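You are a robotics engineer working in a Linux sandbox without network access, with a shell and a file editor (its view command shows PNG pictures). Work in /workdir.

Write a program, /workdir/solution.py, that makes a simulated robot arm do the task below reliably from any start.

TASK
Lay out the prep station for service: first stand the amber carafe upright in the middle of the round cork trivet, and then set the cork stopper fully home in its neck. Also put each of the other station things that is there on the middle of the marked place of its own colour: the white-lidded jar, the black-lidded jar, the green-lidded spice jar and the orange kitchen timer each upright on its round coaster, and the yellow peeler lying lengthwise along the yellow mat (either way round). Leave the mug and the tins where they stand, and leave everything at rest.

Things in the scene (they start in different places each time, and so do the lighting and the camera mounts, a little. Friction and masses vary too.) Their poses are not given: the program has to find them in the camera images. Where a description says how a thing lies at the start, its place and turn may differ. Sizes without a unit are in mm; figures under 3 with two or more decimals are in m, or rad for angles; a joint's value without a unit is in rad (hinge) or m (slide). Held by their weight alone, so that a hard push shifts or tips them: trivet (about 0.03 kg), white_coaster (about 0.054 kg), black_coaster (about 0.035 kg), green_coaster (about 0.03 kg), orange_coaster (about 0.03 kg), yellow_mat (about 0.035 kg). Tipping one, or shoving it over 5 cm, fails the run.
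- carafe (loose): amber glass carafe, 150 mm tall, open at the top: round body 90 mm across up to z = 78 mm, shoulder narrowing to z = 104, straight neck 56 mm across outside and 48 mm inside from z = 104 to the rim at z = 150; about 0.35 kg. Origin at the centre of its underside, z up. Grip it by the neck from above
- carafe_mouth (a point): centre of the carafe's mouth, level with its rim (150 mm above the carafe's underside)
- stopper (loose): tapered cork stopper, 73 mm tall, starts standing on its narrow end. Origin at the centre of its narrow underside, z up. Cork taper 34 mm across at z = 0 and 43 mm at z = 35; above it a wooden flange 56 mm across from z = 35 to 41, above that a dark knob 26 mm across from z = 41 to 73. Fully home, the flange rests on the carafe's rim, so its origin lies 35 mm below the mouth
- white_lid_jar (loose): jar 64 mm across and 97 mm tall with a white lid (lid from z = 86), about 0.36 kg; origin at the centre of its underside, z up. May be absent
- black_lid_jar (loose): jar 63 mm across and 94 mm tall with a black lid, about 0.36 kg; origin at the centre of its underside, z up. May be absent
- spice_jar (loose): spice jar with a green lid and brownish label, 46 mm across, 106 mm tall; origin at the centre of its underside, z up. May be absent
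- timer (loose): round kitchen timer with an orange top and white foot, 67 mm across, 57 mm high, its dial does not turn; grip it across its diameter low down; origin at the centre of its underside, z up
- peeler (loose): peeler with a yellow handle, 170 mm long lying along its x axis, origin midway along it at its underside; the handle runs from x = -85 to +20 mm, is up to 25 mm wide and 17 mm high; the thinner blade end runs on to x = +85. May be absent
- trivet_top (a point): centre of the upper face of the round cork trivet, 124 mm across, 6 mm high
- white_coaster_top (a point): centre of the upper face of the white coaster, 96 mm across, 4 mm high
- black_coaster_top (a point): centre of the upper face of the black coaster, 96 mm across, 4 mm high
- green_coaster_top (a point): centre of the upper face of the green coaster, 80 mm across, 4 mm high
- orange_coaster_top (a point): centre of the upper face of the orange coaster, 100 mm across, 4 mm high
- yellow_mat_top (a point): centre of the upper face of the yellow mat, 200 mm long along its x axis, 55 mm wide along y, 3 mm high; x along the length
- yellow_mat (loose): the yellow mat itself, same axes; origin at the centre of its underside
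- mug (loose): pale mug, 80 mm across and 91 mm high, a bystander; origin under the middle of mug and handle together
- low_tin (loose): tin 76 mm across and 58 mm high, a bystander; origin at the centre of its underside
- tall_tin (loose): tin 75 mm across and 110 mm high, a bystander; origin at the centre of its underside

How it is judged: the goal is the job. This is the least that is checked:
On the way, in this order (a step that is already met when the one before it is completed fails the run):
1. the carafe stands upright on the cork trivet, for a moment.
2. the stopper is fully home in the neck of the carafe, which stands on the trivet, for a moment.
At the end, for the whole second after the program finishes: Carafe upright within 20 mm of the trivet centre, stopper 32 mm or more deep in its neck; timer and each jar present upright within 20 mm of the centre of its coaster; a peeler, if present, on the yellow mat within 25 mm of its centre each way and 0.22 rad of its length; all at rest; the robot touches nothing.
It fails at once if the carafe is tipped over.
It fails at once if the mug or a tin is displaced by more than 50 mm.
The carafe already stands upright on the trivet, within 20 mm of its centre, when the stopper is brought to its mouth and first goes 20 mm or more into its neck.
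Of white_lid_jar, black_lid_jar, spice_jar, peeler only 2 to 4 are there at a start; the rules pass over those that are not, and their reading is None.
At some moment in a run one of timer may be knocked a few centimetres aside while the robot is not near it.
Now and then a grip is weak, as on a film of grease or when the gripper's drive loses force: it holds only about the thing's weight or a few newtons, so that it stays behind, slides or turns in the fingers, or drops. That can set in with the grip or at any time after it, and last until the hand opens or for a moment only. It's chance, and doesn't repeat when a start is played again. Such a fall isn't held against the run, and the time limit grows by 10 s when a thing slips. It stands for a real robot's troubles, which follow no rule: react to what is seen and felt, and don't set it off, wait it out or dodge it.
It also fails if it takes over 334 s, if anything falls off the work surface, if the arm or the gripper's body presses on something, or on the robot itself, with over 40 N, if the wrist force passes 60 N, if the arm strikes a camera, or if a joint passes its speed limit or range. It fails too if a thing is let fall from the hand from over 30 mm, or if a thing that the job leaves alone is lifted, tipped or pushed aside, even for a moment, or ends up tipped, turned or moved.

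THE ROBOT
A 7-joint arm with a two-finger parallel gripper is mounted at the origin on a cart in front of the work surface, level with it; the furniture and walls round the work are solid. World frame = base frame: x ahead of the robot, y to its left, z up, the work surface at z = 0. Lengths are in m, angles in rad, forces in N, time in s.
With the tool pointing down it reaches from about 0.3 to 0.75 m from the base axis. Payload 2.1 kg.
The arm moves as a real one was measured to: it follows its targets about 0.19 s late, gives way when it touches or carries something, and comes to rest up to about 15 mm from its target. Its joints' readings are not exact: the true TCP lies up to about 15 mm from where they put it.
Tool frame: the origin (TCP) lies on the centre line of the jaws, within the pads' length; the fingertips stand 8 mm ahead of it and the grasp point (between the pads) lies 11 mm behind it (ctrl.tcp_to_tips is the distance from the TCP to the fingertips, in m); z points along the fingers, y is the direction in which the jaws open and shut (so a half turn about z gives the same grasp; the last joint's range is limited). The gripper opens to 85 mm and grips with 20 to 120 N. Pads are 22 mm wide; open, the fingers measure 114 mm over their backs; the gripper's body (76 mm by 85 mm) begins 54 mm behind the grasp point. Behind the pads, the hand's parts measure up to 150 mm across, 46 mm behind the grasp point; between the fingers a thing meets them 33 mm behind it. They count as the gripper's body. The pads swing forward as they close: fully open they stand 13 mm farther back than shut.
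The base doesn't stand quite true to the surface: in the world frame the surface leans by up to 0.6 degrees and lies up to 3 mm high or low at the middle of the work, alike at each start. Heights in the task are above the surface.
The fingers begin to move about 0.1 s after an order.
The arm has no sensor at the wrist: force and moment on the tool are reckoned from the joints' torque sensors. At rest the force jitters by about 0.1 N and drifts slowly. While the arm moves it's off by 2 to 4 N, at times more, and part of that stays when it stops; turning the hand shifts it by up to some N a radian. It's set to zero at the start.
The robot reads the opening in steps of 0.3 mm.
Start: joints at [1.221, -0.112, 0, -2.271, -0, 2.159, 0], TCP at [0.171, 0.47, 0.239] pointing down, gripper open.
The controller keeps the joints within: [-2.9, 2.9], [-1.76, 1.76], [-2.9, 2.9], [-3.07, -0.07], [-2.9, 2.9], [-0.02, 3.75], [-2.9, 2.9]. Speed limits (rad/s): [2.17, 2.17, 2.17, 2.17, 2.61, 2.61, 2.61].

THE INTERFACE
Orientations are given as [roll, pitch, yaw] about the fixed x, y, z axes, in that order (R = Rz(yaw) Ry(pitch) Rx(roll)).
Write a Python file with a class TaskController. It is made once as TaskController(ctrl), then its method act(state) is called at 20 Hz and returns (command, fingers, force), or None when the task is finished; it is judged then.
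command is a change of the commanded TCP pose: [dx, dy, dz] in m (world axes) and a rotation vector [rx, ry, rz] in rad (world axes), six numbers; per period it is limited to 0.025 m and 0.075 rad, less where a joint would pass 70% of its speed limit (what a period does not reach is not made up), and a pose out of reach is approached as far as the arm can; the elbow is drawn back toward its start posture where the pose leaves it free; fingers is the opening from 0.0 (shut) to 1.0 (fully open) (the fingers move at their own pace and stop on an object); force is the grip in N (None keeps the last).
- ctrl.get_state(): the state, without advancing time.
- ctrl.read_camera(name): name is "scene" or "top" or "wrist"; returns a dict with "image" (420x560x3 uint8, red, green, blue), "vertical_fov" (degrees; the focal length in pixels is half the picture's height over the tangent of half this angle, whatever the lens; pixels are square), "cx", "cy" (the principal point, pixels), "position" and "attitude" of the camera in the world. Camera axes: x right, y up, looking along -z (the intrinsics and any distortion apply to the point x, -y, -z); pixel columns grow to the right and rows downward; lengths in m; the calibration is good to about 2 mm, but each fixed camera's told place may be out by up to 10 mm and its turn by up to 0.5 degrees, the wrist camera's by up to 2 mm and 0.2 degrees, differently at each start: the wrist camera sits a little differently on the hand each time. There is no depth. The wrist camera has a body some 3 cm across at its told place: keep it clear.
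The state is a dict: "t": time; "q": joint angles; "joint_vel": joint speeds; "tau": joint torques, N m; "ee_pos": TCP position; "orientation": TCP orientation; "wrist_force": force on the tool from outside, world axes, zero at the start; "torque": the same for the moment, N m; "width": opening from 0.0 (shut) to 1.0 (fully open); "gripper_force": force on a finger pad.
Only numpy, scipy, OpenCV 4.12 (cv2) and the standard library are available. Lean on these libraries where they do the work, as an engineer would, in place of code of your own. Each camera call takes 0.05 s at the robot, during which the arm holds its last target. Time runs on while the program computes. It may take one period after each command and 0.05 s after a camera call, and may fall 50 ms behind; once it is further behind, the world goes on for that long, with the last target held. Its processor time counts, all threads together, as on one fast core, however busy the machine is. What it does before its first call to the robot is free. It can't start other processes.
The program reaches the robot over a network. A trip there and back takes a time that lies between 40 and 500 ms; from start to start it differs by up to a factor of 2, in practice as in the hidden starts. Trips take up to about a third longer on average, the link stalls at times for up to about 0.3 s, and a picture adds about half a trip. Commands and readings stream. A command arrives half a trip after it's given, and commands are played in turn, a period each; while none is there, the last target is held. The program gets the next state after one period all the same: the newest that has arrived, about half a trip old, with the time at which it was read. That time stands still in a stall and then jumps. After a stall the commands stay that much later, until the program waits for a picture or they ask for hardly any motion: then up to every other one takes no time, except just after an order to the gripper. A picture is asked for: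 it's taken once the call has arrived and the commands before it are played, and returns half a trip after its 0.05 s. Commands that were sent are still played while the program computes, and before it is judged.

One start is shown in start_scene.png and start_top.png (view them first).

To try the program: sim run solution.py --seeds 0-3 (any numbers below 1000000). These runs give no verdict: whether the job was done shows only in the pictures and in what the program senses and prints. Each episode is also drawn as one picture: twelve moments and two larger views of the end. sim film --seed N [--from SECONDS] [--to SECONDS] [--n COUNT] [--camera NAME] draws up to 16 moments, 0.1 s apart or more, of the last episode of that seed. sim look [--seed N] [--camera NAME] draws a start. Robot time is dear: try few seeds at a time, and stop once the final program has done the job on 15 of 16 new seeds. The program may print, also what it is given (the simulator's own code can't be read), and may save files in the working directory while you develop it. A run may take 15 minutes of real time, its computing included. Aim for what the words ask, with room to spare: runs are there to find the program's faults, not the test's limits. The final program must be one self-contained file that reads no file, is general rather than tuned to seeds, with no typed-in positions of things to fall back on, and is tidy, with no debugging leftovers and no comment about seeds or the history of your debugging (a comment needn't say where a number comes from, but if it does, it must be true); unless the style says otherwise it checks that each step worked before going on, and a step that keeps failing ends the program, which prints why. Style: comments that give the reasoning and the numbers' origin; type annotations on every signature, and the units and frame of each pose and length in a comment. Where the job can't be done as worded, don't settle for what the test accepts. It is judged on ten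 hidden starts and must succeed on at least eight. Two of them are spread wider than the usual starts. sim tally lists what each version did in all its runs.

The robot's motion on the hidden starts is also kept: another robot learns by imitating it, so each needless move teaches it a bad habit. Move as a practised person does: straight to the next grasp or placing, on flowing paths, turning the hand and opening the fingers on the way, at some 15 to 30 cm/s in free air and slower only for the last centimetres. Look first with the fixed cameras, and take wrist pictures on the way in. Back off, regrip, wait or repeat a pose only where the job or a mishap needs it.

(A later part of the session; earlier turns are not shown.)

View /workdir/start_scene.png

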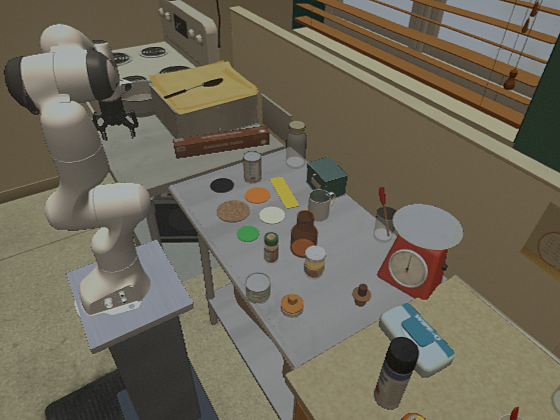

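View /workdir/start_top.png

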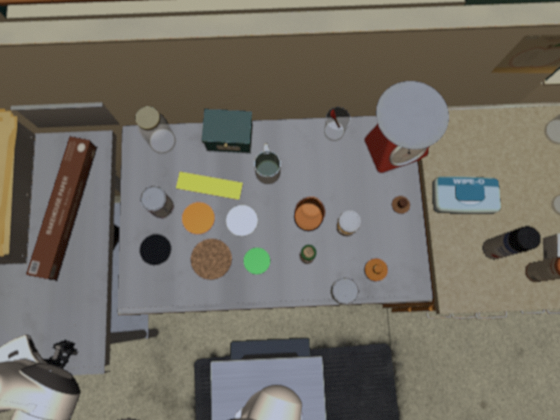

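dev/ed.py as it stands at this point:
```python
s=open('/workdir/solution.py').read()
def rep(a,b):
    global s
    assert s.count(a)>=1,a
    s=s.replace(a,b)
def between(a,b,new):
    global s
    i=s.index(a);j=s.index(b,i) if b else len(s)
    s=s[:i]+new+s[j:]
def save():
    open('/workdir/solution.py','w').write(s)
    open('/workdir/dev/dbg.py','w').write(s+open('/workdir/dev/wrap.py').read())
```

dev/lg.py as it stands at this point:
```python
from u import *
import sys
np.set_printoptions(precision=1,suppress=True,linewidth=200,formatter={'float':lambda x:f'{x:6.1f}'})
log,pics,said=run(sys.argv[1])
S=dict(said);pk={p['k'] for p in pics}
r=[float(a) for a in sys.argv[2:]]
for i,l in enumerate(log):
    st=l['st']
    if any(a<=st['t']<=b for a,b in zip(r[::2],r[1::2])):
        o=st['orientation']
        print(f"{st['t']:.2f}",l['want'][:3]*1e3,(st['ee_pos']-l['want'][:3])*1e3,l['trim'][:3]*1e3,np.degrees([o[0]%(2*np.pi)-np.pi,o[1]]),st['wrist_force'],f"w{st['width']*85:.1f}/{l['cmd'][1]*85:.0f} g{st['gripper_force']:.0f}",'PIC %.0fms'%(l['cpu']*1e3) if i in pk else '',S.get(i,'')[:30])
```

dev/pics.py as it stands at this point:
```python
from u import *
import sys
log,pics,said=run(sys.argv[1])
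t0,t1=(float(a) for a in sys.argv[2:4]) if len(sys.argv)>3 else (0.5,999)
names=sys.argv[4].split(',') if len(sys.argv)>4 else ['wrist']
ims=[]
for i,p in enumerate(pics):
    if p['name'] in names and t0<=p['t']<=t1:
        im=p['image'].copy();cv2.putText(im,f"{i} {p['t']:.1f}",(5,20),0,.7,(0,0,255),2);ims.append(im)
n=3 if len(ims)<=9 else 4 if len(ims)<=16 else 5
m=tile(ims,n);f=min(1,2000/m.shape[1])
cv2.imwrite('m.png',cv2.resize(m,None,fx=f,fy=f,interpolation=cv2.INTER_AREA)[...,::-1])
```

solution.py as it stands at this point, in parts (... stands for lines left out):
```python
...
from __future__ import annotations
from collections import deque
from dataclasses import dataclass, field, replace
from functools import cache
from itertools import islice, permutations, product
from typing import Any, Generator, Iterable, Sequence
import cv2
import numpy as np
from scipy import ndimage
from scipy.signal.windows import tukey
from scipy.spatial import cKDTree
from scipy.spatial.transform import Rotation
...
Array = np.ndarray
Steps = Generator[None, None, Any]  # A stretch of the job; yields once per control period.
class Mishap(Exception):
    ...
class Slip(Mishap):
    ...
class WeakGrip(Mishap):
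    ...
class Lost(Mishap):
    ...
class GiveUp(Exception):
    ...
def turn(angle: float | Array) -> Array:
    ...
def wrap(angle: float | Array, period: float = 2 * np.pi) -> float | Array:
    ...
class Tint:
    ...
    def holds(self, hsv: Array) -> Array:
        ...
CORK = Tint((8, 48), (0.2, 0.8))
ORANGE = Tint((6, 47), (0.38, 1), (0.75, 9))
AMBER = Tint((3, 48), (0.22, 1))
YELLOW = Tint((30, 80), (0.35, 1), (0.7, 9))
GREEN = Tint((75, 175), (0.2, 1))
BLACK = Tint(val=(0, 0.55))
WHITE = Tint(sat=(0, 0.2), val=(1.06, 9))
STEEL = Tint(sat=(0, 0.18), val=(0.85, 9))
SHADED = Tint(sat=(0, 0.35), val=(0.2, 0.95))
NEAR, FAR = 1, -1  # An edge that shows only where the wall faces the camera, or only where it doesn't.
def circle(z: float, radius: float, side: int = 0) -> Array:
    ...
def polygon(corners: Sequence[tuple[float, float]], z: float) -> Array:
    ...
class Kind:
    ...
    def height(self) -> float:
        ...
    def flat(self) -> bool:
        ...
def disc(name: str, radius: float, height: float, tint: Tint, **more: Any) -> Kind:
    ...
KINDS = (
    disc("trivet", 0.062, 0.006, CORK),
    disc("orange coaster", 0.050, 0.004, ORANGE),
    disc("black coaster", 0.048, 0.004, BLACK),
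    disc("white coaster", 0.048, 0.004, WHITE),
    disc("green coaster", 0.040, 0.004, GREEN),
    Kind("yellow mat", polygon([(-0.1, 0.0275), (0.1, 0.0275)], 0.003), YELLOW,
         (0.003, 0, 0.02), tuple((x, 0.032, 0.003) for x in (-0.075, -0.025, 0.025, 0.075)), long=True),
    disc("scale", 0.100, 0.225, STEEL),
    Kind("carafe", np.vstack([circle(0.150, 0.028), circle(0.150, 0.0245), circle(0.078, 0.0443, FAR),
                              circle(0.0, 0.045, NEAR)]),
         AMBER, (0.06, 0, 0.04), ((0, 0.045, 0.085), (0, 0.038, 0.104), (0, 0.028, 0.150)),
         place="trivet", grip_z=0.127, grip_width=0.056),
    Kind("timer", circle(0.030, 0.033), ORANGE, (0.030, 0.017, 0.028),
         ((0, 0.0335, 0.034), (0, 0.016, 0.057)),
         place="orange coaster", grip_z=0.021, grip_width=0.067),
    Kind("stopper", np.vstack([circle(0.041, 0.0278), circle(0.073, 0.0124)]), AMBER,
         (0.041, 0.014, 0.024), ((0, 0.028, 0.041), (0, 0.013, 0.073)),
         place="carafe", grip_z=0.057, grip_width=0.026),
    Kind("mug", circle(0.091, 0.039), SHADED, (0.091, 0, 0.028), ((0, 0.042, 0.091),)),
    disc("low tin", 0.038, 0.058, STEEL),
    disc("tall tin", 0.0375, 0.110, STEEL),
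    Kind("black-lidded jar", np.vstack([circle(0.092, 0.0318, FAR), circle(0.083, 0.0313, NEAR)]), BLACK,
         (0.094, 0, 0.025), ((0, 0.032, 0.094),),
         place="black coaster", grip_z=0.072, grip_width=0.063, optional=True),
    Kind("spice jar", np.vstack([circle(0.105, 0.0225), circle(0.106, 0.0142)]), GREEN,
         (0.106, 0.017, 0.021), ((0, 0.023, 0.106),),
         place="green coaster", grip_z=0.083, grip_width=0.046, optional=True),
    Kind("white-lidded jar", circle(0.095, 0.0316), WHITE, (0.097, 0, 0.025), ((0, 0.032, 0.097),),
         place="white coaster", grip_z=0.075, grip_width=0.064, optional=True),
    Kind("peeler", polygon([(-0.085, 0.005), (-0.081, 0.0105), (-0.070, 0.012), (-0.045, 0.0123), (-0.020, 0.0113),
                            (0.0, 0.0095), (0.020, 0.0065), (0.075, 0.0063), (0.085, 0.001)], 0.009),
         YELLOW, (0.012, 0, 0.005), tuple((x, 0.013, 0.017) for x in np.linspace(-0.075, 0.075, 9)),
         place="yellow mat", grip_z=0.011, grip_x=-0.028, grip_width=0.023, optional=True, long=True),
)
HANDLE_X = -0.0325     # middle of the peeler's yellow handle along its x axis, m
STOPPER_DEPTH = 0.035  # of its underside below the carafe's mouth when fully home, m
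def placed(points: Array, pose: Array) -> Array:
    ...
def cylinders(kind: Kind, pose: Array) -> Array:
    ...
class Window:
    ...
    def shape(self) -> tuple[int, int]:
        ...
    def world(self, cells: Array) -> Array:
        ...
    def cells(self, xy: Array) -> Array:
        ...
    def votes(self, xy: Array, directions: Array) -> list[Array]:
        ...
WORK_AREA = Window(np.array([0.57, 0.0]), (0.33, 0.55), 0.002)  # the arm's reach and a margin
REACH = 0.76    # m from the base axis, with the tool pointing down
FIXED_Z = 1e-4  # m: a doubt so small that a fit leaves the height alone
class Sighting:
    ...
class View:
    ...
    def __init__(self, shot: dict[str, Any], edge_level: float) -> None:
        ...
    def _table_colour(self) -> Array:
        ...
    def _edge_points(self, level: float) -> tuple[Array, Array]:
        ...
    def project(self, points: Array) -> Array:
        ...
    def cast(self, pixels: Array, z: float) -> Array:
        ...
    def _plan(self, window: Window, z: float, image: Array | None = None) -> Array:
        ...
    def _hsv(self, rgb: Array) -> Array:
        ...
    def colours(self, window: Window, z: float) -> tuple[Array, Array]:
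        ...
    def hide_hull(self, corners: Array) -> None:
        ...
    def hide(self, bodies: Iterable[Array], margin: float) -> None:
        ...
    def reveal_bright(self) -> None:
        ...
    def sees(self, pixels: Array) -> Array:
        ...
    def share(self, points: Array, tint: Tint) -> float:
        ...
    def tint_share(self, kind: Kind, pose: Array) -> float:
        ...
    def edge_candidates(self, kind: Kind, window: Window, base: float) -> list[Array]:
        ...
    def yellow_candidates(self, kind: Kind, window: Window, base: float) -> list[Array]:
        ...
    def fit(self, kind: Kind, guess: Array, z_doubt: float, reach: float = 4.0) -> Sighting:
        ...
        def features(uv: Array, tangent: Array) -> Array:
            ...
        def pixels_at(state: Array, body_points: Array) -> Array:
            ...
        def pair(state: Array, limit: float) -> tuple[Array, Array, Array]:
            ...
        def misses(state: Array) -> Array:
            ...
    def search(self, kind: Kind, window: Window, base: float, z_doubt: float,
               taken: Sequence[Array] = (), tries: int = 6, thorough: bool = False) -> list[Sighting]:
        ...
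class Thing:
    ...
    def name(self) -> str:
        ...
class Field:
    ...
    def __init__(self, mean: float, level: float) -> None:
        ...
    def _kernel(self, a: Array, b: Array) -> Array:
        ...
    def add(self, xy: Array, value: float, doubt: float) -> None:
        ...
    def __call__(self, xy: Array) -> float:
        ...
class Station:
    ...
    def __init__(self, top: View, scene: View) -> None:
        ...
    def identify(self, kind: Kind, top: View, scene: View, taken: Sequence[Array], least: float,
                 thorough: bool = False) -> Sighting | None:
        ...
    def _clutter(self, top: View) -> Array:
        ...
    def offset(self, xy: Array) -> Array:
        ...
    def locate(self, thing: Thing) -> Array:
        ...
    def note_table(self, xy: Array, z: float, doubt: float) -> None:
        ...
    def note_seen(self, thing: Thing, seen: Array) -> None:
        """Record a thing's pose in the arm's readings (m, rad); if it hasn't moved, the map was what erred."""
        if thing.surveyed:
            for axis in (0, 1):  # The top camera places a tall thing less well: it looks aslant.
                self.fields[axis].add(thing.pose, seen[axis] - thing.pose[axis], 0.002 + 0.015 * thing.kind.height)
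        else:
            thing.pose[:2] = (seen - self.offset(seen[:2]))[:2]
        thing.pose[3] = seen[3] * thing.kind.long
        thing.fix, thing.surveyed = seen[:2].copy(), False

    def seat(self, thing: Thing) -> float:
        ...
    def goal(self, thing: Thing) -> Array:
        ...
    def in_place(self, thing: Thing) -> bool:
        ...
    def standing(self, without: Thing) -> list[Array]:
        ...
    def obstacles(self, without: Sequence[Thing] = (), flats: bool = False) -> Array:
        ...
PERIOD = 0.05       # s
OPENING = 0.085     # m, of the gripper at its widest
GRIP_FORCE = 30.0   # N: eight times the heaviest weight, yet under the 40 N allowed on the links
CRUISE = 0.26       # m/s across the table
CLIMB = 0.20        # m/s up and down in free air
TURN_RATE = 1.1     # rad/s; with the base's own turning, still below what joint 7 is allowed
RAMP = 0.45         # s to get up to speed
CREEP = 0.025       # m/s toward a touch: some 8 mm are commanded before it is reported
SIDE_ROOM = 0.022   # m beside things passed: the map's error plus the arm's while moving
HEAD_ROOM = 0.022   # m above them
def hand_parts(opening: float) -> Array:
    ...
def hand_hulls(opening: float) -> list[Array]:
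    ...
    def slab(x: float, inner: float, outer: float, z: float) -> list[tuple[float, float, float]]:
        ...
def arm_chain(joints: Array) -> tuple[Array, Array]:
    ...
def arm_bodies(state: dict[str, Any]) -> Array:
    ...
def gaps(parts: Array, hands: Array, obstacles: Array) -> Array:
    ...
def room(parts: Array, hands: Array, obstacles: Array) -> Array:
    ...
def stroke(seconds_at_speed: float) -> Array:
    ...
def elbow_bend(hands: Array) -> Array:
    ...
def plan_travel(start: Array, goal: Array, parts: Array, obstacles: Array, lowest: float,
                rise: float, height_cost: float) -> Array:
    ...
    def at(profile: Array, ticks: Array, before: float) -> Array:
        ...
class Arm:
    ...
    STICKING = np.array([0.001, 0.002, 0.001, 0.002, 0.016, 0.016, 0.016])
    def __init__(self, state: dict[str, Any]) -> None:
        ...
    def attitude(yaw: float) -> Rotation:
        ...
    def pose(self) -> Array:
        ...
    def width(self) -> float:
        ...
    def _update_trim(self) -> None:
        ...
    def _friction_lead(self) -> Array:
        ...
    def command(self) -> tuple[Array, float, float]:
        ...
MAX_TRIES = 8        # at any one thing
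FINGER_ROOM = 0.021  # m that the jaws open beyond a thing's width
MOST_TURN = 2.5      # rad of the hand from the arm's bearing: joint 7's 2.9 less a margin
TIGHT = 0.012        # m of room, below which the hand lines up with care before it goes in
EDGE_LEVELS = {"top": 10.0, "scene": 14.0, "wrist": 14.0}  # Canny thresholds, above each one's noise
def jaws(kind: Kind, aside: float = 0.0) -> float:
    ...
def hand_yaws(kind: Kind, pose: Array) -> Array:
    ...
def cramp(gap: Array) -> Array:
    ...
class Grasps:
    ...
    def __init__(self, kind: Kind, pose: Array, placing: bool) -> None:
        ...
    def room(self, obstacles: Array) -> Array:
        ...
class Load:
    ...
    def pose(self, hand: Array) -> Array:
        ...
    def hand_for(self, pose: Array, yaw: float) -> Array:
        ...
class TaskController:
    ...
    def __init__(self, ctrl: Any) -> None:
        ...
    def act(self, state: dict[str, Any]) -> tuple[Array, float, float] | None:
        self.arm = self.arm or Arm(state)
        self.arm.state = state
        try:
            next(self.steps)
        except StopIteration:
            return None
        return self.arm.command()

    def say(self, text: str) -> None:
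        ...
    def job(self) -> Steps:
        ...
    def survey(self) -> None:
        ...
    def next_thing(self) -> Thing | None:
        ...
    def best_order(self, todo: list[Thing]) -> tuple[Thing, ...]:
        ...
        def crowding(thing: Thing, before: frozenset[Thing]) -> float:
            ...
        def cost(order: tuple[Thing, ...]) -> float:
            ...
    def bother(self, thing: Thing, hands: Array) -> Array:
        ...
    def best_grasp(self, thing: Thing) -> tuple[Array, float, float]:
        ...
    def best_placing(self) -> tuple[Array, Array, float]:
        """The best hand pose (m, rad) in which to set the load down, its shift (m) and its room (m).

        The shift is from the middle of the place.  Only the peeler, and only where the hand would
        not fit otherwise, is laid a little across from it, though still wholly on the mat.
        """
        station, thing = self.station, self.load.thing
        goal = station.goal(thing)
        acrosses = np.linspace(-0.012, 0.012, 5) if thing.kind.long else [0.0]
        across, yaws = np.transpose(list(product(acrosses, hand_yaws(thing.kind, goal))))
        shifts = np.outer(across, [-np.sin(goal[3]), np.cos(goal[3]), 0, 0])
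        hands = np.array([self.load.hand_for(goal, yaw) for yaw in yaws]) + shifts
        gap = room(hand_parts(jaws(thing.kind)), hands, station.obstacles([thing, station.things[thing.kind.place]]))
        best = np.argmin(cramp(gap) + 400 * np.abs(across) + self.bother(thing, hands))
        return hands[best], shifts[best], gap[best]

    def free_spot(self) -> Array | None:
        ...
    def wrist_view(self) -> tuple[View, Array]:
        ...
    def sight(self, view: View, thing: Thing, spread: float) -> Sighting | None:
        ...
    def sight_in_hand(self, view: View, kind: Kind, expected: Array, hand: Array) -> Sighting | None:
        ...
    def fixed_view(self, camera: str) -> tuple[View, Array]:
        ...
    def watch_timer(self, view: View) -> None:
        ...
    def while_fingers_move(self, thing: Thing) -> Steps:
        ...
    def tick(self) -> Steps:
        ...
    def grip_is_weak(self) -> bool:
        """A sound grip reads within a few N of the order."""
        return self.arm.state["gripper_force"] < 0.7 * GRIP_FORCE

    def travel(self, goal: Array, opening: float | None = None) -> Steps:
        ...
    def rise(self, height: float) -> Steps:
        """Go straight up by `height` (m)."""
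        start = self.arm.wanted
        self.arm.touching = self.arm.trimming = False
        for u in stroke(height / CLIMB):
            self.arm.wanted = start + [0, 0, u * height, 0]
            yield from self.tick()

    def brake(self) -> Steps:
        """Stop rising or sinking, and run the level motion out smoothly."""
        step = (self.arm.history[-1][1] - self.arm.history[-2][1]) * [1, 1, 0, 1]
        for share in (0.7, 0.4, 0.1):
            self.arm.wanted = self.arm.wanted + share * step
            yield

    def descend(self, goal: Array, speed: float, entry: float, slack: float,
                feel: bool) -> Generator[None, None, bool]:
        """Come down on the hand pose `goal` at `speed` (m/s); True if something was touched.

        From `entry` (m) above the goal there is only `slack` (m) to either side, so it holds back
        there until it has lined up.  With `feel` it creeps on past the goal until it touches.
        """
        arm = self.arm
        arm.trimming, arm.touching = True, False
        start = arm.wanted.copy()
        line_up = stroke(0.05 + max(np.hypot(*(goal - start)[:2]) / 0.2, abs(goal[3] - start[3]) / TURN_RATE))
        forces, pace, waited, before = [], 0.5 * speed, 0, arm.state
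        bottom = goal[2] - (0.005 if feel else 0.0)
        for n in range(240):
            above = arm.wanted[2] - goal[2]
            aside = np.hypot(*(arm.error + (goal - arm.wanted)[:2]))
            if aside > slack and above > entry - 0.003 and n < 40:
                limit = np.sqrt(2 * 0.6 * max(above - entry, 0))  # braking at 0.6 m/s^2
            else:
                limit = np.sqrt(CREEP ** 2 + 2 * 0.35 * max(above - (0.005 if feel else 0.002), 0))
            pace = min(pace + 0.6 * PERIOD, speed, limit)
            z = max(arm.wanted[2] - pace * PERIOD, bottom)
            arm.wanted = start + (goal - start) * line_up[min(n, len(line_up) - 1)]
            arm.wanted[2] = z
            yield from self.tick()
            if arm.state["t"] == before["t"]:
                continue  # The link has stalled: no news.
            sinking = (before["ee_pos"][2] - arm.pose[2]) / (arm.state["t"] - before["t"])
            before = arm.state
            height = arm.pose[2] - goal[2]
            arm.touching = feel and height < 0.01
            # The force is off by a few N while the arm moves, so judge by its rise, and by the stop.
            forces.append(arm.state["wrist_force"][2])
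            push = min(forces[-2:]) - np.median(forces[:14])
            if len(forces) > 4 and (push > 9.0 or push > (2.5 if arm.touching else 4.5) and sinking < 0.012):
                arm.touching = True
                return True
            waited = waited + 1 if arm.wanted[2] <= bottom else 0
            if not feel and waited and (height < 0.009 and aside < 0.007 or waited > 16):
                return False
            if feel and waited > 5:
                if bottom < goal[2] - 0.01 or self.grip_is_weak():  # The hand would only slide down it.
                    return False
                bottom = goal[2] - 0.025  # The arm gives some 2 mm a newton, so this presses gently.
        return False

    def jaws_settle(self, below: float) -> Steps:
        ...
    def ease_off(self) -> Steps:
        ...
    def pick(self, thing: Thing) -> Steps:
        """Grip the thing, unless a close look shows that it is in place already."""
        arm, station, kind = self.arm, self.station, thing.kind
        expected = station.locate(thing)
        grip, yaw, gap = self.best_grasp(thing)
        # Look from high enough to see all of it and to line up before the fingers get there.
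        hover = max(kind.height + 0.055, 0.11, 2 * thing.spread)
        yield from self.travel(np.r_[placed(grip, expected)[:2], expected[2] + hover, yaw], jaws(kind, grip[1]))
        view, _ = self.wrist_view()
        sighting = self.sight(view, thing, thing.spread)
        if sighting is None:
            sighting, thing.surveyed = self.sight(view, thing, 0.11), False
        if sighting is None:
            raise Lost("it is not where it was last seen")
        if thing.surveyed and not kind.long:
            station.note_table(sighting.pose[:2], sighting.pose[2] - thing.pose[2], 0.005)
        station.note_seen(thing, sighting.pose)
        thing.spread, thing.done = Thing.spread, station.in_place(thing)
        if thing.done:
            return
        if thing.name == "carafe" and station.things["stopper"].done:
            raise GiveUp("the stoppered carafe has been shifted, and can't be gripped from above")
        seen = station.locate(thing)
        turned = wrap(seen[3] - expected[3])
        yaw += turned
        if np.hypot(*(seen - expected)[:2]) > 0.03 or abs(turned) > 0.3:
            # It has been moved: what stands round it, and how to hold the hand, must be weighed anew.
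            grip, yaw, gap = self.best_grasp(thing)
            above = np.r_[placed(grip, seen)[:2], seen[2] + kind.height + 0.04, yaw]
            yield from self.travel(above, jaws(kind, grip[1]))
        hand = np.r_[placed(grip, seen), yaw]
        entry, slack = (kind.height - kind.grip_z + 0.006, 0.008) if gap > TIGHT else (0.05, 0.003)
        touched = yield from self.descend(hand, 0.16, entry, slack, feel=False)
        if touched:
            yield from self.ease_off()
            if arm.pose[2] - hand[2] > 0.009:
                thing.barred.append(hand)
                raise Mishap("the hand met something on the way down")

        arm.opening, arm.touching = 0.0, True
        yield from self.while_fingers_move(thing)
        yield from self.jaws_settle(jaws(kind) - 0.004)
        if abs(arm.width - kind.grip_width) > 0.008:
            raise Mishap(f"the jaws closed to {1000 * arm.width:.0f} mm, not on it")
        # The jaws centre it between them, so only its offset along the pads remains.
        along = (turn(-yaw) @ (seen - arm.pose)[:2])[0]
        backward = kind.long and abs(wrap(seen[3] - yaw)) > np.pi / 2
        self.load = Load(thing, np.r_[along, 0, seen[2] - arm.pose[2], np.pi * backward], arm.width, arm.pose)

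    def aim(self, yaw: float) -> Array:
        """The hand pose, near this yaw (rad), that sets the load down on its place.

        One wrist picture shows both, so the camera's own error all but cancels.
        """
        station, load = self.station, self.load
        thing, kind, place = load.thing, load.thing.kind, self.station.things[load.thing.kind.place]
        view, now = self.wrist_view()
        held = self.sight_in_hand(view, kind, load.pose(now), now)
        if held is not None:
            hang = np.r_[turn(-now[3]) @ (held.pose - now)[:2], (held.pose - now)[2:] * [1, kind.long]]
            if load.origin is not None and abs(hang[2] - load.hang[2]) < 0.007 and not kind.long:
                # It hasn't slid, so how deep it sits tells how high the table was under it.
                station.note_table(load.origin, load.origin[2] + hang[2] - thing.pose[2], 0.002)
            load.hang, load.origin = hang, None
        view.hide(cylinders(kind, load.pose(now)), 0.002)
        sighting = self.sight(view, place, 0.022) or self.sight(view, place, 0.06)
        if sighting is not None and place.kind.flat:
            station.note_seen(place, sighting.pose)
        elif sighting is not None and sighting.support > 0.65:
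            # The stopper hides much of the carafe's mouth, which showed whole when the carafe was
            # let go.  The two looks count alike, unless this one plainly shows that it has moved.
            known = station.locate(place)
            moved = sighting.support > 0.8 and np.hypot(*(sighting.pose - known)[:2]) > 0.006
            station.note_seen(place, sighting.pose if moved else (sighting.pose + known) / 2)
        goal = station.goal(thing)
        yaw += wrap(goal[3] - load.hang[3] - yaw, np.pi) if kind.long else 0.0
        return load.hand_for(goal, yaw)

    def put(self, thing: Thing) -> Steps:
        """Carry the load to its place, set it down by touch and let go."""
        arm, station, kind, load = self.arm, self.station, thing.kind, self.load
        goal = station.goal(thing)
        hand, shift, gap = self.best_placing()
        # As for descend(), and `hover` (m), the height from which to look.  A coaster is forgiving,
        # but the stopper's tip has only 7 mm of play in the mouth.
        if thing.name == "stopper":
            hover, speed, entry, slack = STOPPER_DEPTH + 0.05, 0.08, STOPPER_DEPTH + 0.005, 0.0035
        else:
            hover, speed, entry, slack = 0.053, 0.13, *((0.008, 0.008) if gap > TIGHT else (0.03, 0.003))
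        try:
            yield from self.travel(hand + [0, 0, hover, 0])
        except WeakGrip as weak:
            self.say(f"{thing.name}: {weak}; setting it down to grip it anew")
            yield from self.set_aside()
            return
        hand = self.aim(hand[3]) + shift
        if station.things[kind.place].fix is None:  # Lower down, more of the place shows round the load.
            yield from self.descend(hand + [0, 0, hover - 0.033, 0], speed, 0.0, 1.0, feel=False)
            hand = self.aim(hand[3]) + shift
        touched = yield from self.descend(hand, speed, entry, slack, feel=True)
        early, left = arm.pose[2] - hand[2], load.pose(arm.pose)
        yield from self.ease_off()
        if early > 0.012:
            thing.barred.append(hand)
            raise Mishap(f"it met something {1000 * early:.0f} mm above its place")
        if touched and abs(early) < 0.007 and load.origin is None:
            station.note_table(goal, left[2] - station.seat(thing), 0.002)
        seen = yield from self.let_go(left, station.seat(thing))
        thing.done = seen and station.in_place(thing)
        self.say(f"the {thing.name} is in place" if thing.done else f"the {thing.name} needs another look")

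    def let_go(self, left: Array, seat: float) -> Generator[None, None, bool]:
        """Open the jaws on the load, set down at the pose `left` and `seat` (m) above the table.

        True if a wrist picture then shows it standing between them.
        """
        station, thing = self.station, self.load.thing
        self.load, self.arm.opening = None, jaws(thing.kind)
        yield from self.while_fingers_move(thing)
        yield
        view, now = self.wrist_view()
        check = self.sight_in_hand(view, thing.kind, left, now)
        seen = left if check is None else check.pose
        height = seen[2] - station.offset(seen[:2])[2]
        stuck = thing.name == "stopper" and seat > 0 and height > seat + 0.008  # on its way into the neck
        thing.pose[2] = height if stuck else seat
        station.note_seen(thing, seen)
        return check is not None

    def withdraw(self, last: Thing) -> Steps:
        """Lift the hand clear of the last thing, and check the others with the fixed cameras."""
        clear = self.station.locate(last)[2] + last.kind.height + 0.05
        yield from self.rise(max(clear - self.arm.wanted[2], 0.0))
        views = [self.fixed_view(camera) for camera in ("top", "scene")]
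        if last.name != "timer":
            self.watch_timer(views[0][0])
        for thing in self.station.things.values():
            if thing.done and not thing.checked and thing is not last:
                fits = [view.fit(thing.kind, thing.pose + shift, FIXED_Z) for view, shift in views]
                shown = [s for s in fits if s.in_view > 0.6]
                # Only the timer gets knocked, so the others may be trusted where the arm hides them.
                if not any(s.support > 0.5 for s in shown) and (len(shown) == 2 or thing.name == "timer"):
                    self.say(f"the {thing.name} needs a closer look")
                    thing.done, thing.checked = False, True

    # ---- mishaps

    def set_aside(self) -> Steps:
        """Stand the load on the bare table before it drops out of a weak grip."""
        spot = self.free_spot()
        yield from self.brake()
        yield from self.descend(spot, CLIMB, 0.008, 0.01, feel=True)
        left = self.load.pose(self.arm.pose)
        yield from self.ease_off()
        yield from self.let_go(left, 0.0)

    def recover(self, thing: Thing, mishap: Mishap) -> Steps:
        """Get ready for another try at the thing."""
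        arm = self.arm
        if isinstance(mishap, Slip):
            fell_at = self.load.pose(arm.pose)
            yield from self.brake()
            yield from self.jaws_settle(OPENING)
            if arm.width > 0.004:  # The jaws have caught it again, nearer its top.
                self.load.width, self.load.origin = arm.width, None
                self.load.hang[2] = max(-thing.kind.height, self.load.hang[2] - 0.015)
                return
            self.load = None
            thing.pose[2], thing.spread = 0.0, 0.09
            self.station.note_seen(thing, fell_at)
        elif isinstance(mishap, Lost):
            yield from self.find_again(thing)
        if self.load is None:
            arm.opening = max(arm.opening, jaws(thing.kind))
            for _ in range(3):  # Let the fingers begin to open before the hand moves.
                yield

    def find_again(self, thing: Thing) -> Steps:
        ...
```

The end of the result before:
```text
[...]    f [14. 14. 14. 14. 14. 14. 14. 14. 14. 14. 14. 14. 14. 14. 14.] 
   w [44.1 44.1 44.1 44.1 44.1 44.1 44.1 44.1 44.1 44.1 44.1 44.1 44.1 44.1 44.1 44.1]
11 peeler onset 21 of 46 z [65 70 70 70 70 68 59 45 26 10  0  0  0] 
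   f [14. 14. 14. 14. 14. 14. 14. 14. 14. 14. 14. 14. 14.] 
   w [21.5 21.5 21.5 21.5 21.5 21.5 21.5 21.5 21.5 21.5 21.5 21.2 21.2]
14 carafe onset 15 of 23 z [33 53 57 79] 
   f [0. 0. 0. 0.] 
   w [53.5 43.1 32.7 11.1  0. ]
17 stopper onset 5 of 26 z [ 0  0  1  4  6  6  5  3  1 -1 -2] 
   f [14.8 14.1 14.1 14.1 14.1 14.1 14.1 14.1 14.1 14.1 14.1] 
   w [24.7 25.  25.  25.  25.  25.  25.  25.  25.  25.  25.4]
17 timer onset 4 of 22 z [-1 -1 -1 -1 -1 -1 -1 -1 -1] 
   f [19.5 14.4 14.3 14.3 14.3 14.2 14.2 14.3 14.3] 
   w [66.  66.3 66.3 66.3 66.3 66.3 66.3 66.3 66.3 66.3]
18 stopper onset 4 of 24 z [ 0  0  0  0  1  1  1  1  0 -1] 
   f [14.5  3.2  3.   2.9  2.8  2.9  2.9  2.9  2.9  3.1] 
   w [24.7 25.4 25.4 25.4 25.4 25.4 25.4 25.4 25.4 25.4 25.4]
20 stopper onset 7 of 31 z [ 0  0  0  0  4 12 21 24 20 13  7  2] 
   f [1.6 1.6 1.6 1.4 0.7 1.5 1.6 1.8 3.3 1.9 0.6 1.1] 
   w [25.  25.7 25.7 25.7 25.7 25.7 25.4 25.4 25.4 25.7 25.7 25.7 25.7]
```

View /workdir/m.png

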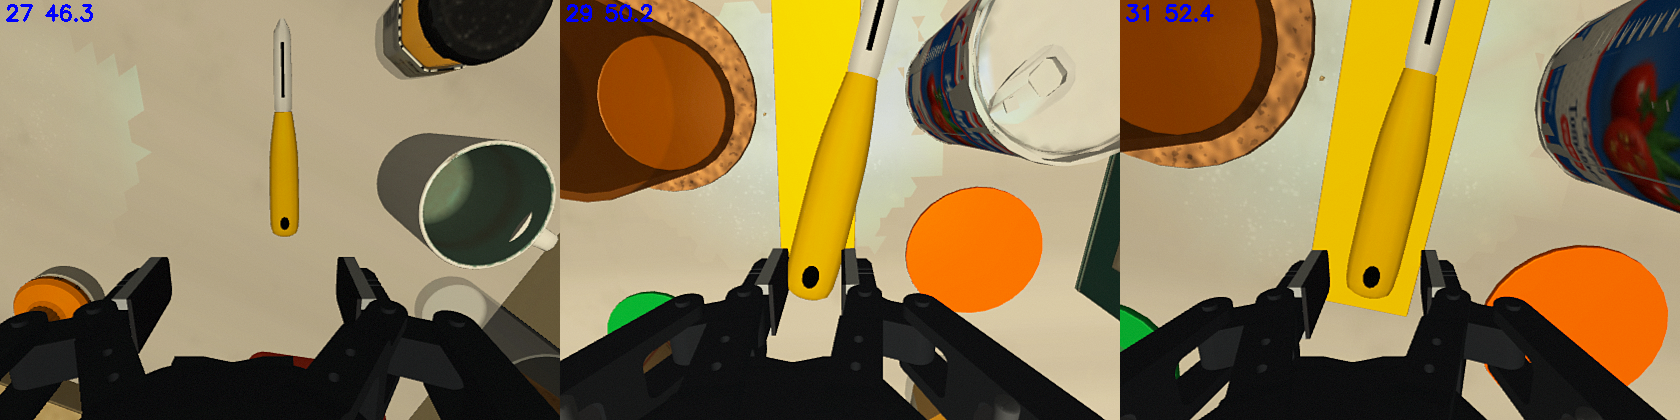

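```bash
cd /workdir/dev; python3 - <<'E'
from ed import *
rep("< 0.7 * GRIP_FORCE","< 0.85 * GRIP_FORCE")
rep('"""A sound grip reads within a few N of the order."""','"""A sound grip never read more than 1 N below the order."""')
between('''        hand = np.r_[placed(grip, seen), yaw]
''','''    def aim(self''','''        entry, slack = (kind.height - kind.grip_z + 0.006, 0.008) if gap > TIGHT else (0.05, 0.003)
        yield from self.grip(thing, np.r_[placed(spot, seen), yaw], entry, slack)

    def grip(self, thing: Thing, hand: Array, entry: float, slack: float) -> Steps:
        """Come down to the pose `hand` (see descend()), close the jaws and check that they hold the thing."""
        arm, kind, seen = self.arm, thing.kind, self.station.locate(thing)
        touched = yield from self.descend(hand, 0.16, entry, slack, feel=False)
        if touched:
            yield from self.ease_off()
            if arm.pose[2] - hand[2] > 0.009:
                thing.barred.append(hand)
                raise Mishap("the hand met something on the way down")
        arm.opening, arm.touching = 0.0, True
        yield from self.while_fingers_move(thing)
        yield from self.jaws_settle(jaws(kind) - 0.004)
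        if abs(arm.width - kind.grip_width) > 0.008:
            raise Mishap(f"the jaws closed to {1000 * arm.width:.0f} mm, not on it")
        # The jaws centre it between them, so only its offset along the pads remains.
        hang = np.r_[(turn(-hand[3]) @ (seen - arm.pose)[:2])[0], 0, seen[2] - arm.pose[2], 0]
        if kind.long:
            # Pushed over near the handle's end, the peeler was seen to swing by up to 0.2 rad.
            along, aside = turn(-seen[3]) @ (hand - seen)[:2]
            swing = 300 * aside * min(along - kind.grip_x, 0)
            hang = np.r_[turn(swing) @ hang[:2], hang[2], wrap(seen[3] - hand[3]) + swing]
        self.load = Load(thing, hang, arm.width, arm.pose)

''')
rep("grip, yaw, gap = self.best_grasp","spot, yaw, gap = self.best_grasp")
rep("placed(grip, expected)[:2], expected[2] + hover, yaw], jaws(kind, grip[1])","placed(spot, expected)[:2], expected[2] + hover, yaw], jaws(kind, spot[1])")
rep("placed(grip, seen)[:2]","placed(spot, seen)[:2]")
rep("jaws(kind, grip[1])","jaws(kind, spot[1])")
rep('''        arm, station, kind = self.arm, self.station, thing.kind
        expected''','''        station, kind = self.station, thing.kind
        expected''')
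between('''    def set_aside(self''','''    def recover(''','''    def regrip(self) -> Steps:
        """Stand the load on the bare table before it drops out of a weak grip, and grip it anew."""
        load, hand = self.load, self.free_spot()
        yield from self.brake()
        # A weak grip passes on too little force to feel the table by; its height is known to 2 mm.
        yield from self.descend(hand - [0, 0, 0.002, 0], CLIMB, 0.008, 0.01, feel=False)
        standing = yield from self.let_go(load.pose(hand), 0.0)
        if standing:
            yield from self.grip(load.thing, load.hand_for(self.station.locate(load.thing), hand[3]), 0.0, 0.008)

''')
rep("self.set_aside()","self.regrip()")
save()
open('weak.py','w').write(open('dbg.py').read()+'''
_B2=TaskController
class TaskController(_B2):
    def act(s,st):
        s.__dict__.setdefault('cnt',{})
        if s.load and s.load.thing.tries==1:
            n=s.load.thing.name; s.cnt[n]=s.cnt.get(n,0)+1
            if s.cnt[n]>{'carafe':7,'stopper':4,'peeler':20,'spice jar':22}.get(n,999) and s.cnt[n]<30 and not (n=='stopper' and s.cnt[n]>12): st=dict(st,gripper_force=14.)
        return super().act(st)
''')
E
cd ..; python3 -m pyflakes solution.py;  awk 'length>120{print FILENAME": "FNR": "length}' solution.py;  (sim run dev/weak.py --seeds 23 > w.txt 2>&1 &  sim run dev/dbg.py --seeds 20,22 > o.txt 2>&1; wait); cat w.txt; grep -v "^ *[0-9.]* s     \(see\|hand\|down\)" o.txt | grep -v "in place"; grep NONE o.txt; sim tally | tail -3
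```

```text
seed 23: ran (13.33 s, 1.07 s of it while the program computed)
  peaks (forces smoothed over 0.04 s; joint_speed as a share of its limit): {'wrist_N': 8.27, 'joint_speed': 0.3}
  printed:
    run 23
       0.0 s  to be placed: carafe, timer, stopper, black-lidded jar, spice jar, peeler
       4.8 s     see carafe [ 2.2  3.6  0.7 -0. ] sup 0.88 vis 1.00
       5.9 s     down False [ 1.8 -0.1  5.7  0.7]
       6.8 s  carafe: the grip has gone weak; setting it down to grip it anew
       7.3 s  carafe: it slipped in the fingers
       8.4 s     see carafe NONE 0.09
       8.4 s     see carafe NONE 0.11
       8.4 s  carafe: it is not where it was last seen
      11.5 s  giving up: the carafe is nowhere to be seen standing; it may have fallen over
seed 23 drawn, picture: /workdir/pics/film_51_23.png
1 run
seed 20: ran (49.37 s, 0.94 s of it while the program computed)
  peaks (forces smoothed over 0.04 s; joint_speed as a share of its limit): {'wrist_N': 20.68, 'joint_speed': 0.34}
  printed:
    run 22
       0.0 s  to be placed: carafe, timer, stopper, black-lidded jar, white-lidded jar
      11.2 s     OFF carafe [ 0.9 -2.   0.   0. ]
      20.2 s     OFF stopper [ 2.3  0.8 -0.   0. ]
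      26.7 s     OFF black-lidded jar [-1.4  5.9 -0.   0. ]
      35.8 s     OFF white-lidded jar [2.1 2.5 0.  0. ]
      46.3 s     OFF timer [0.2 1.9 0.  0. ]
      47.4 s  the station is laid out
seed 22: ran (66.85 s, 0.93 s of it while the program computed)
  peaks (forces smoothed over 0.04 s; joint_speed as a share of its limit): {'wrist_N': 20.89, 'joint_speed': 0.36}
  printed:
    run 21
       0.0 s  to be placed: carafe, timer, stopper, black-lidded jar, spice jar, white-lidded jar, peeler
      12.1 s     OFF carafe [ 2.6 -0.3  0.   0. ]
      21.2 s     OFF stopper [1.8 0.8 0.  0. ]
      28.8 s     OFF spice jar [ 0.9 -0.4  0.   0. ]
      38.4 s     OFF white-lidded jar [8.1 2.1 0.1 0. ]
      47.2 s     OFF peeler [-3.1  0.8 -0.1 99. ]
      55.9 s     OFF black-lidded jar [-0.9 -1.9 -0.   0. ]
      63.8 s     OFF timer [4.3 4.4 0.  0. ]
      64.9 s  the station is laid out
seed 20 drawn, picture: /workdir/pics/film_50_20.png
seed 22 drawn, picture: /workdir/pics/film_50_22.png
2 run
version 12, dev/weak.py: 1 runs, on seeds 23; peak wrist force 8 N, highest fall 0 mm, largest shift of a thing to be left alone 0 mm
version 13, dev/dbg.py: 2 runs, on seeds 20,22; peak wrist force 21 N, highest fall 0 mm, largest shift of a thing to be left alone 0 mm
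The program as it stands hasn't run.
```

```bash
cd /workdir; python3 dev/lg.py 23 5.9 8.5; python3 dev/pics.py 23 4 12
```

View /workdir/m.png

```text
5.92 [ 582.5 -116.9  133.4] [   1.8   -0.1    5.7] [  -0.9   -1.0   -0.3] [   0.1    0.4] [  -1.1    0.8    0.1] w77.1/0 g0     down False [ 1.8 -0.1  5.7 
5.97 [ 582.5 -116.9  133.4] [   1.7   -0.4    3.0] [  -0.9   -1.0   -0.3] [   0.1    0.4] [  -1.1    1.2   -0.2] w77.1/0 g0 PIC 19ms 
6.22 [ 582.5 -116.9  133.4] [   1.6   -2.3   -1.0] [  -0.9   -1.0   -0.3] [   0.3    0.2] [  -0.6   -0.5   -0.4] w66.7/0 g0  
6.30 [ 582.5 -116.9  133.4] [   1.5   -2.5   -1.2] [  -0.9   -1.0   -0.3] [   0.3    0.2] [  -1.2   -0.7    5.5] w55.9/0 g9  
6.33 [ 582.5 -116.9  133.7] [   2.5   -2.8   -0.7] [  -0.9   -1.0   -0.3] [   0.1    0.1] [   1.3    0.2   -1.2] w55.2/0 g34  
6.40 [ 582.5 -116.9  134.9] [   2.2   -2.8   -2.3] [  -0.9   -1.0   -0.3] [   0.2    0.1] [   0.5   -1.6   -1.0] w55.2/0 g34  
6.44 [ 582.5 -116.9  137.4] [   2.2   -2.8   -4.8] [  -0.9   -1.0   -0.3] [   0.2    0.1] [  -0.0   -1.5    1.8] w55.2/0 g34  
6.49 [ 582.5 -116.9  141.6] [   2.4   -2.9   -9.0] [  -0.9   -1.0   -0.3] [   0.1    0.1] [   1.3   -1.0    1.5] w55.2/0 g30  
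6.55 [ 582.5 -116.9  147.5] [   3.0   -2.9  -14.9] [  -0.9   -1.0   -0.3] [   0.0    0.1] [  -0.3   -1.2    1.5] w54.2/0 g33  
6.60 [ 582.2 -116.7  154.9] [   3.3   -2.9  -22.4] [  -0.9   -1.0   -0.3] [   0.0    0.1] [   0.1   -1.8    0.8] w54.2/0 g33  
6.65 [ 581.1 -115.9  163.5] [   4.4   -3.9  -30.9] [  -0.9   -1.0   -0.3] [   0.0    0.1] [   0.0   -1.6    0.8] w54.2/0 g33  
6.70 [ 578.8 -114.1  172.7] [   6.7   -5.8  -40.0] [  -0.9   -1.0   -0.3] [   0.0    0.1] [   0.4   -1.8   -0.4] w54.2/0 g33  
6.75 [ 577.1 -112.9  172.7] [   8.4   -7.1  -39.9] [  -0.9   -1.0   -0.3] [   0.0    0.1] [  -0.3   -1.8   -2.1] w54.2/0 g14  carafe: the grip has gone weak
6.79 [ 576.1 -112.2  172.7] [   9.2   -7.8  -39.7] [  -0.9   -1.0   -0.3] [   0.0    0.1] [  -0.1   -2.3   -3.5] w54.2/0 g14  
6.85 [ 575.9 -112.0  172.7] [   8.6   -7.8  -38.7] [  -0.9   -1.0   -0.3] [   0.2    0.2] [  -0.3   -0.7   -5.2] w54.2/0 g14  
6.89 [ 576.1 -112.1  166.2] [   7.7   -7.3  -30.4] [  -1.0   -0.7   -0.3] [   0.3    0.3] [  -0.7   -1.4   -4.0] w54.2/0 g14  
6.95 [ 576.6 -112.5  158.4] [   6.2   -6.3  -18.0] [  -1.1   -0.6   -0.3] [   0.5    0.4] [   0.8   -1.5   -4.1] w54.2/0 g14  
6.97 [ 577.3 -113.0  151.6] [   5.1   -5.4   -8.4] [  -1.1   -0.4   -0.3] [   0.5    0.4] [   0.2    0.5   -4.5] w54.2/0 g14  
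7.04 [ 578.1 -113.6  145.8] [   4.3   -3.5    5.9] [  -1.1   -0.4   -0.3] [   0.3    0.3] [   0.1    1.0   -2.8] w54.2/0 g14  
7.06 [ 578.6 -114.0  140.9] [   3.9   -2.9   12.9] [  -1.1   -0.4   -0.3] [   0.3    0.2] [  -0.3    0.8   -2.2] w54.2/0 g14  
7.06 [ 578.8 -114.1  137.0] [   3.8   -2.7   16.8] [  -1.1   -0.4   -0.3] [   0.3    0.2] [  -0.3    0.8   -2.2] w54.2/0 g14  
7.06 [ 578.8 -114.1  134.1] [   3.8   -2.7   19.7] [  -1.1   -0.4   -0.3] [   0.3    0.2] [  -0.3    0.8   -2.2] w54.2/0 g14  
7.06 [ 578.8 -114.1  132.2] [   3.8   -2.7   21.6] [  -1.1   -0.4   -0.3] [   0.3    0.2] [  -0.3    0.8   -2.2] w54.2/0 g14  
7.28 [ 578.8 -114.1  132.2] [   6.7   -0.3   34.0] [  -1.7   -0.4   -0.3] [  -0.6   -0.6] [   3.7    0.2    4.9] w31.3/0 g14  carafe: it slipped in the fing
7.34 [ 578.8 -114.1  132.2] [   7.9   -0.7   34.4] [  -2.4   -0.3   -0.3] [  -0.8   -0.8] [   1.1    0.3    7.1] w21.9/0 g14  
7.39 [ 578.8 -114.1  132.2] [   7.3   -0.7   33.5] [  -3.0   -0.2   -0.3] [  -0.8   -0.8] [   0.7   -0.0    1.9] w13.9/0 g14  
7.45 [ 578.8 -114.1  132.2] [   4.9   -0.3   30.2] [  -3.5   -0.2   -0.3] [  -0.4   -0.7] [  -0.8   -0.2    0.2] w4.5/0 g14  
7.50 [ 578.8 -114.1  132.2] [   3.3    0.0   26.4] [  -3.8   -0.2   -0.3] [  -0.2   -0.6] [  -1.0    0.2    1.4] w0.3/0 g14  
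7.54 [ 578.8 -114.1  132.2] [   2.4    0.3   22.6] [  -4.0   -0.2   -1.2] [  -0.2   -0.6] [  -0.9    0.3   -0.7] w0.0/77 g14  
7.59 [ 578.8 -114.1  132.2] [   1.7    0.5   17.7] [  -4.2   -0.3   -2.1] [  -0.1   -0.5] [  -0.4    1.3   -0.2] w0.0/77 g0  
7.65 [ 578.8 -114.1  132.2] [   1.2    0.6   11.9] [  -4.3   -0.3   -3.0] [  -0.1   -0.4] [   0.9    0.1    0.9] w0.0/77 g0  
7.69 [ 578.8 -114.1  132.5] [   1.0    0.5    7.8] [  -4.3   -0.3   -3.0] [  -0.0   -0.4] [   0.5    1.3    1.4] w0.0/77 g0  
7.75 [ 578.8 -114.1  133.7] [   0.6    0.4    2.4] [  -4.3   -0.3   -3.0] [   0.1   -0.3] [  -1.2    1.1    0.2] w0.0/77 g0  
7.80 [ 578.8 -114.1  136.1] [   0.2    0.4   -2.5] [  -4.3   -0.3   -3.0] [   0.2   -0.2] [   0.4   -0.2   -1.8] w0.0/77 g0  
7.84 [ 578.8 -114.1  140.2] [  -0.2    0.3   -7.8] [  -4.3   -0.3   -3.0] [   0.3   -0.2] [  -0.1   -0.1   -0.6] w0.0/77 g0  
7.88 [ 578.8 -114.1  146.0] [  -0.4    0.2  -14.2] [  -4.3   -0.3   -3.0] [   0.4   -0.2] [  -0.4    1.3    0.6] w0.0/77 g0  
7.94 [ 578.8 -114.1  153.4] [  -0.5   -0.2  -21.7] [  -4.3   -0.3   -3.0] [   0.3   -0.2] [  -0.8    1.2    1.3] w0.0/77 g0  
8.00 [ 579.0 -114.1  162.2] [  -0.9   -0.8  -30.5] [  -4.3   -0.3   -3.0] [   0.3   -0.1] [  -1.1    0.7    1.1] w6.9/77 g0  
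8.04 [ 579.9 -114.0  171.8] [  -1.9   -1.2  -40.2] [  -4.3   -0.3   -3.0] [   0.3    0.0] [  -0.5   -0.3    0.2] w13.2/77 g1  
8.09 [ 581.5 -113.9  181.8] [  -3.6   -1.6  -50.3] [  -4.3   -0.3   -3.0] [   0.3    0.1] [  -0.8    1.0    2.3] w16.0/77 g26  
8.14 [ 583.3 -113.8  191.7] [  -5.4   -1.7  -60.3] [  -4.3   -0.3   -3.0] [   0.3    0.1] [  -0.6    0.6    3.7] w16.0/77 g25  
8.19 [ 584.8 -113.7  201.0] [  -7.0   -1.9  -69.6] [  -4.3   -0.3   -3.0] [   0.3    0.1] [  -0.6    0.5    2.7] w16.0/77 g25  
8.22 [ 585.7 -113.6  208.4] [  -7.9   -2.0  -77.0] [  -4.3   -0.3   -3.0] [   0.3    0.1] [  -0.1    0.6    1.5] w16.0/77 g25  
8.30 [ 586.0 -113.6  213.1] [  -8.2   -2.0  -81.5] [  -4.3   -0.3   -3.0] [   0.2    0.2] [   0.1    0.1   -1.8] w16.0/77 g25  
8.35 [ 586.0 -113.6  214.5] [  -8.7   -1.8  -82.8] [  -4.3   -0.3   -3.0] [   0.3    0.2] [  -0.5    0.6   -3.6] w16.0/77 g25  
8.40 [ 585.8 -113.2  214.8] [  -9.5   -1.8  -82.4] [  -4.3   -0.3   -3.0] [   0.5    0.3] [   0.2   -0.3   -6.3] w16.0/77 g25 PIC 236ms carafe: it is not where it was
```

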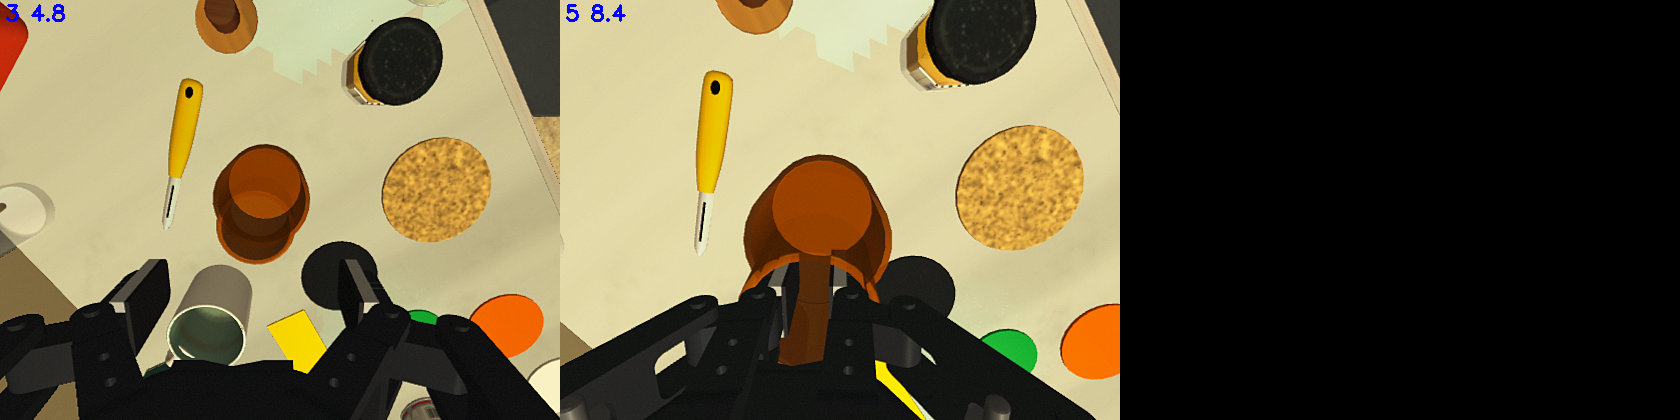

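```bash
cd /workdir/dev; python3 - <<'E'
from ed import *
rep('''        yield from self.brake()
        # A weak grip passes''','''        yield from self.brake()
        if self.arm.wanted[2] - self.arm.pose[2] > 0.015:
            # The rise already ordered may strip the hand off the load; shut jaws mustn't come down on it.
            yield from self.catch_up()
        # A weak grip passes''')
rep('''    def brake(self)''','''    def catch_up(self) -> Steps:
        """Hold the target until the rising hand is reported to have got there."""
        for _ in range(16):
            arrived = self.arm.wanted[2] - self.arm.pose[2] < 0.006
            yield from self.tick()
            if arrived:
                return

    def brake(self)''')
between('''        arm = self.arm
        if isinstance(mishap, Slip)''','''        elif isinstance(mishap, Lost)''','''        arm, station = self.arm, self.station
        if isinstance(mishap, Slip):
            load, self.load = self.load, None
            fell_at = load.pose(arm.pose)
            yield from self.brake()
            # Get clear of its top before opening: the shut fingers may even be in the carafe's neck.
            clear = station.offset(fell_at[:2])[2] + thing.kind.height + 0.025
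            yield from self.rise(clear - arm.wanted[2])
            yield from self.catch_up()
            yield from self.jaws_settle(OPENING)
            if arm.width > 0.004:  # The jaws have caught it again, nearer its top.
                load.hang[2] = max(-thing.kind.height, load.hang[2] - 0.015)
                self.load = replace(load, width=arm.width, origin=None)
                return
            over_place = np.hypot(*(fell_at - station.goal(thing))[:2]) < 0.02
            thing.pose[2], thing.spread = station.seat(thing) * over_place, 0.09
            station.note_seen(thing, np.r_[fell_at[:2], thing.pose[2], fell_at[3]])
''')
rep('''        """Go straight up by `height` (m)."""
        start = self.arm.wanted
        self.arm.touching = self.arm.trimming = False
        for u in stroke(height / CLIMB):''','''        """Go straight up by `height` (m), if that is more than nothing."""
        start = self.arm.wanted
        self.arm.touching = self.arm.trimming = False
        for u in stroke(height / CLIMB) if height > 0 else ():''')
rep("self.rise(max(clear - self.arm.wanted[2], 0.0))","self.rise(clear - self.arm.wanted[2])")
between('''        seen = left if check is None''','''        return check is not None''','''        thing.pose[2] = seat
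        self.station.note_seen(thing, left if check is None else check.pose)
''')
rep("        station, thing = self.station, self.load.thing\n        self.load, self.arm.opening","        thing = self.load.thing\n        self.load, self.arm.opening")
rep('''        thing.pose[3] = seen[3] * thing.kind.long
''','''        if thing.name == "stopper" and thing.pose[2] > 0.05:  # In the neck, it may be stuck on its way.
            height = seen[2] - self.offset(seen[:2])[2]
            thing.pose[2] = height if height > self.seat(thing) + 0.008 else self.seat(thing)
        thing.pose[3] = seen[3] * thing.kind.long
''')
save()
E
cd ..; python3 -m pyflakes solution.py; grep -A6 "see white-lidded" o.txt; python3 dev/pics.py 21 30 39 wrist
```

View /workdir/m.png

```text
      29.0 s     see white-lidded jar [-3.   2.3  3.3 -0. ] sup 0.66 vis 1.00
      30.1 s     down False [ 2.9 -4.2  5.6 16.3]
      33.9 s     hand [ 2.6 -1.3  1.5 -0. ] sup 0.92
      33.9 s     see white coaster [ 2.   1.5  0.  -0. ] sup 1.00 vis 0.58
      35.1 s     down True [1.4 1.4 2.5 0.4]
      35.8 s     hand [ 0.6  1.   0.5 -0. ] sup 0.93
      35.8 s     OFF white-lidded jar [2.1 2.5 0.  0. ]
--
      31.9 s     see white-lidded jar [-2.   0.   1.4 -0. ] sup 0.72 vis 1.00
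      33.1 s     down False [ 0.9 -1.5  4.4 -1.7]
      36.7 s     hand [-0.1  0.2  2.  -0. ] sup 0.70
      36.7 s     see white coaster [ 0.2 -1.1 -0.   0. ] sup 1.00 vis 0.56
      37.9 s     down True [ 2.8 -0.1  2.8  3.3]
      38.4 s     hand [ 5.3  2.2 -2.8  0. ] sup 0.96
      38.4 s     OFF white-lidded jar [8.1 2.1 0.1 0. ]
```

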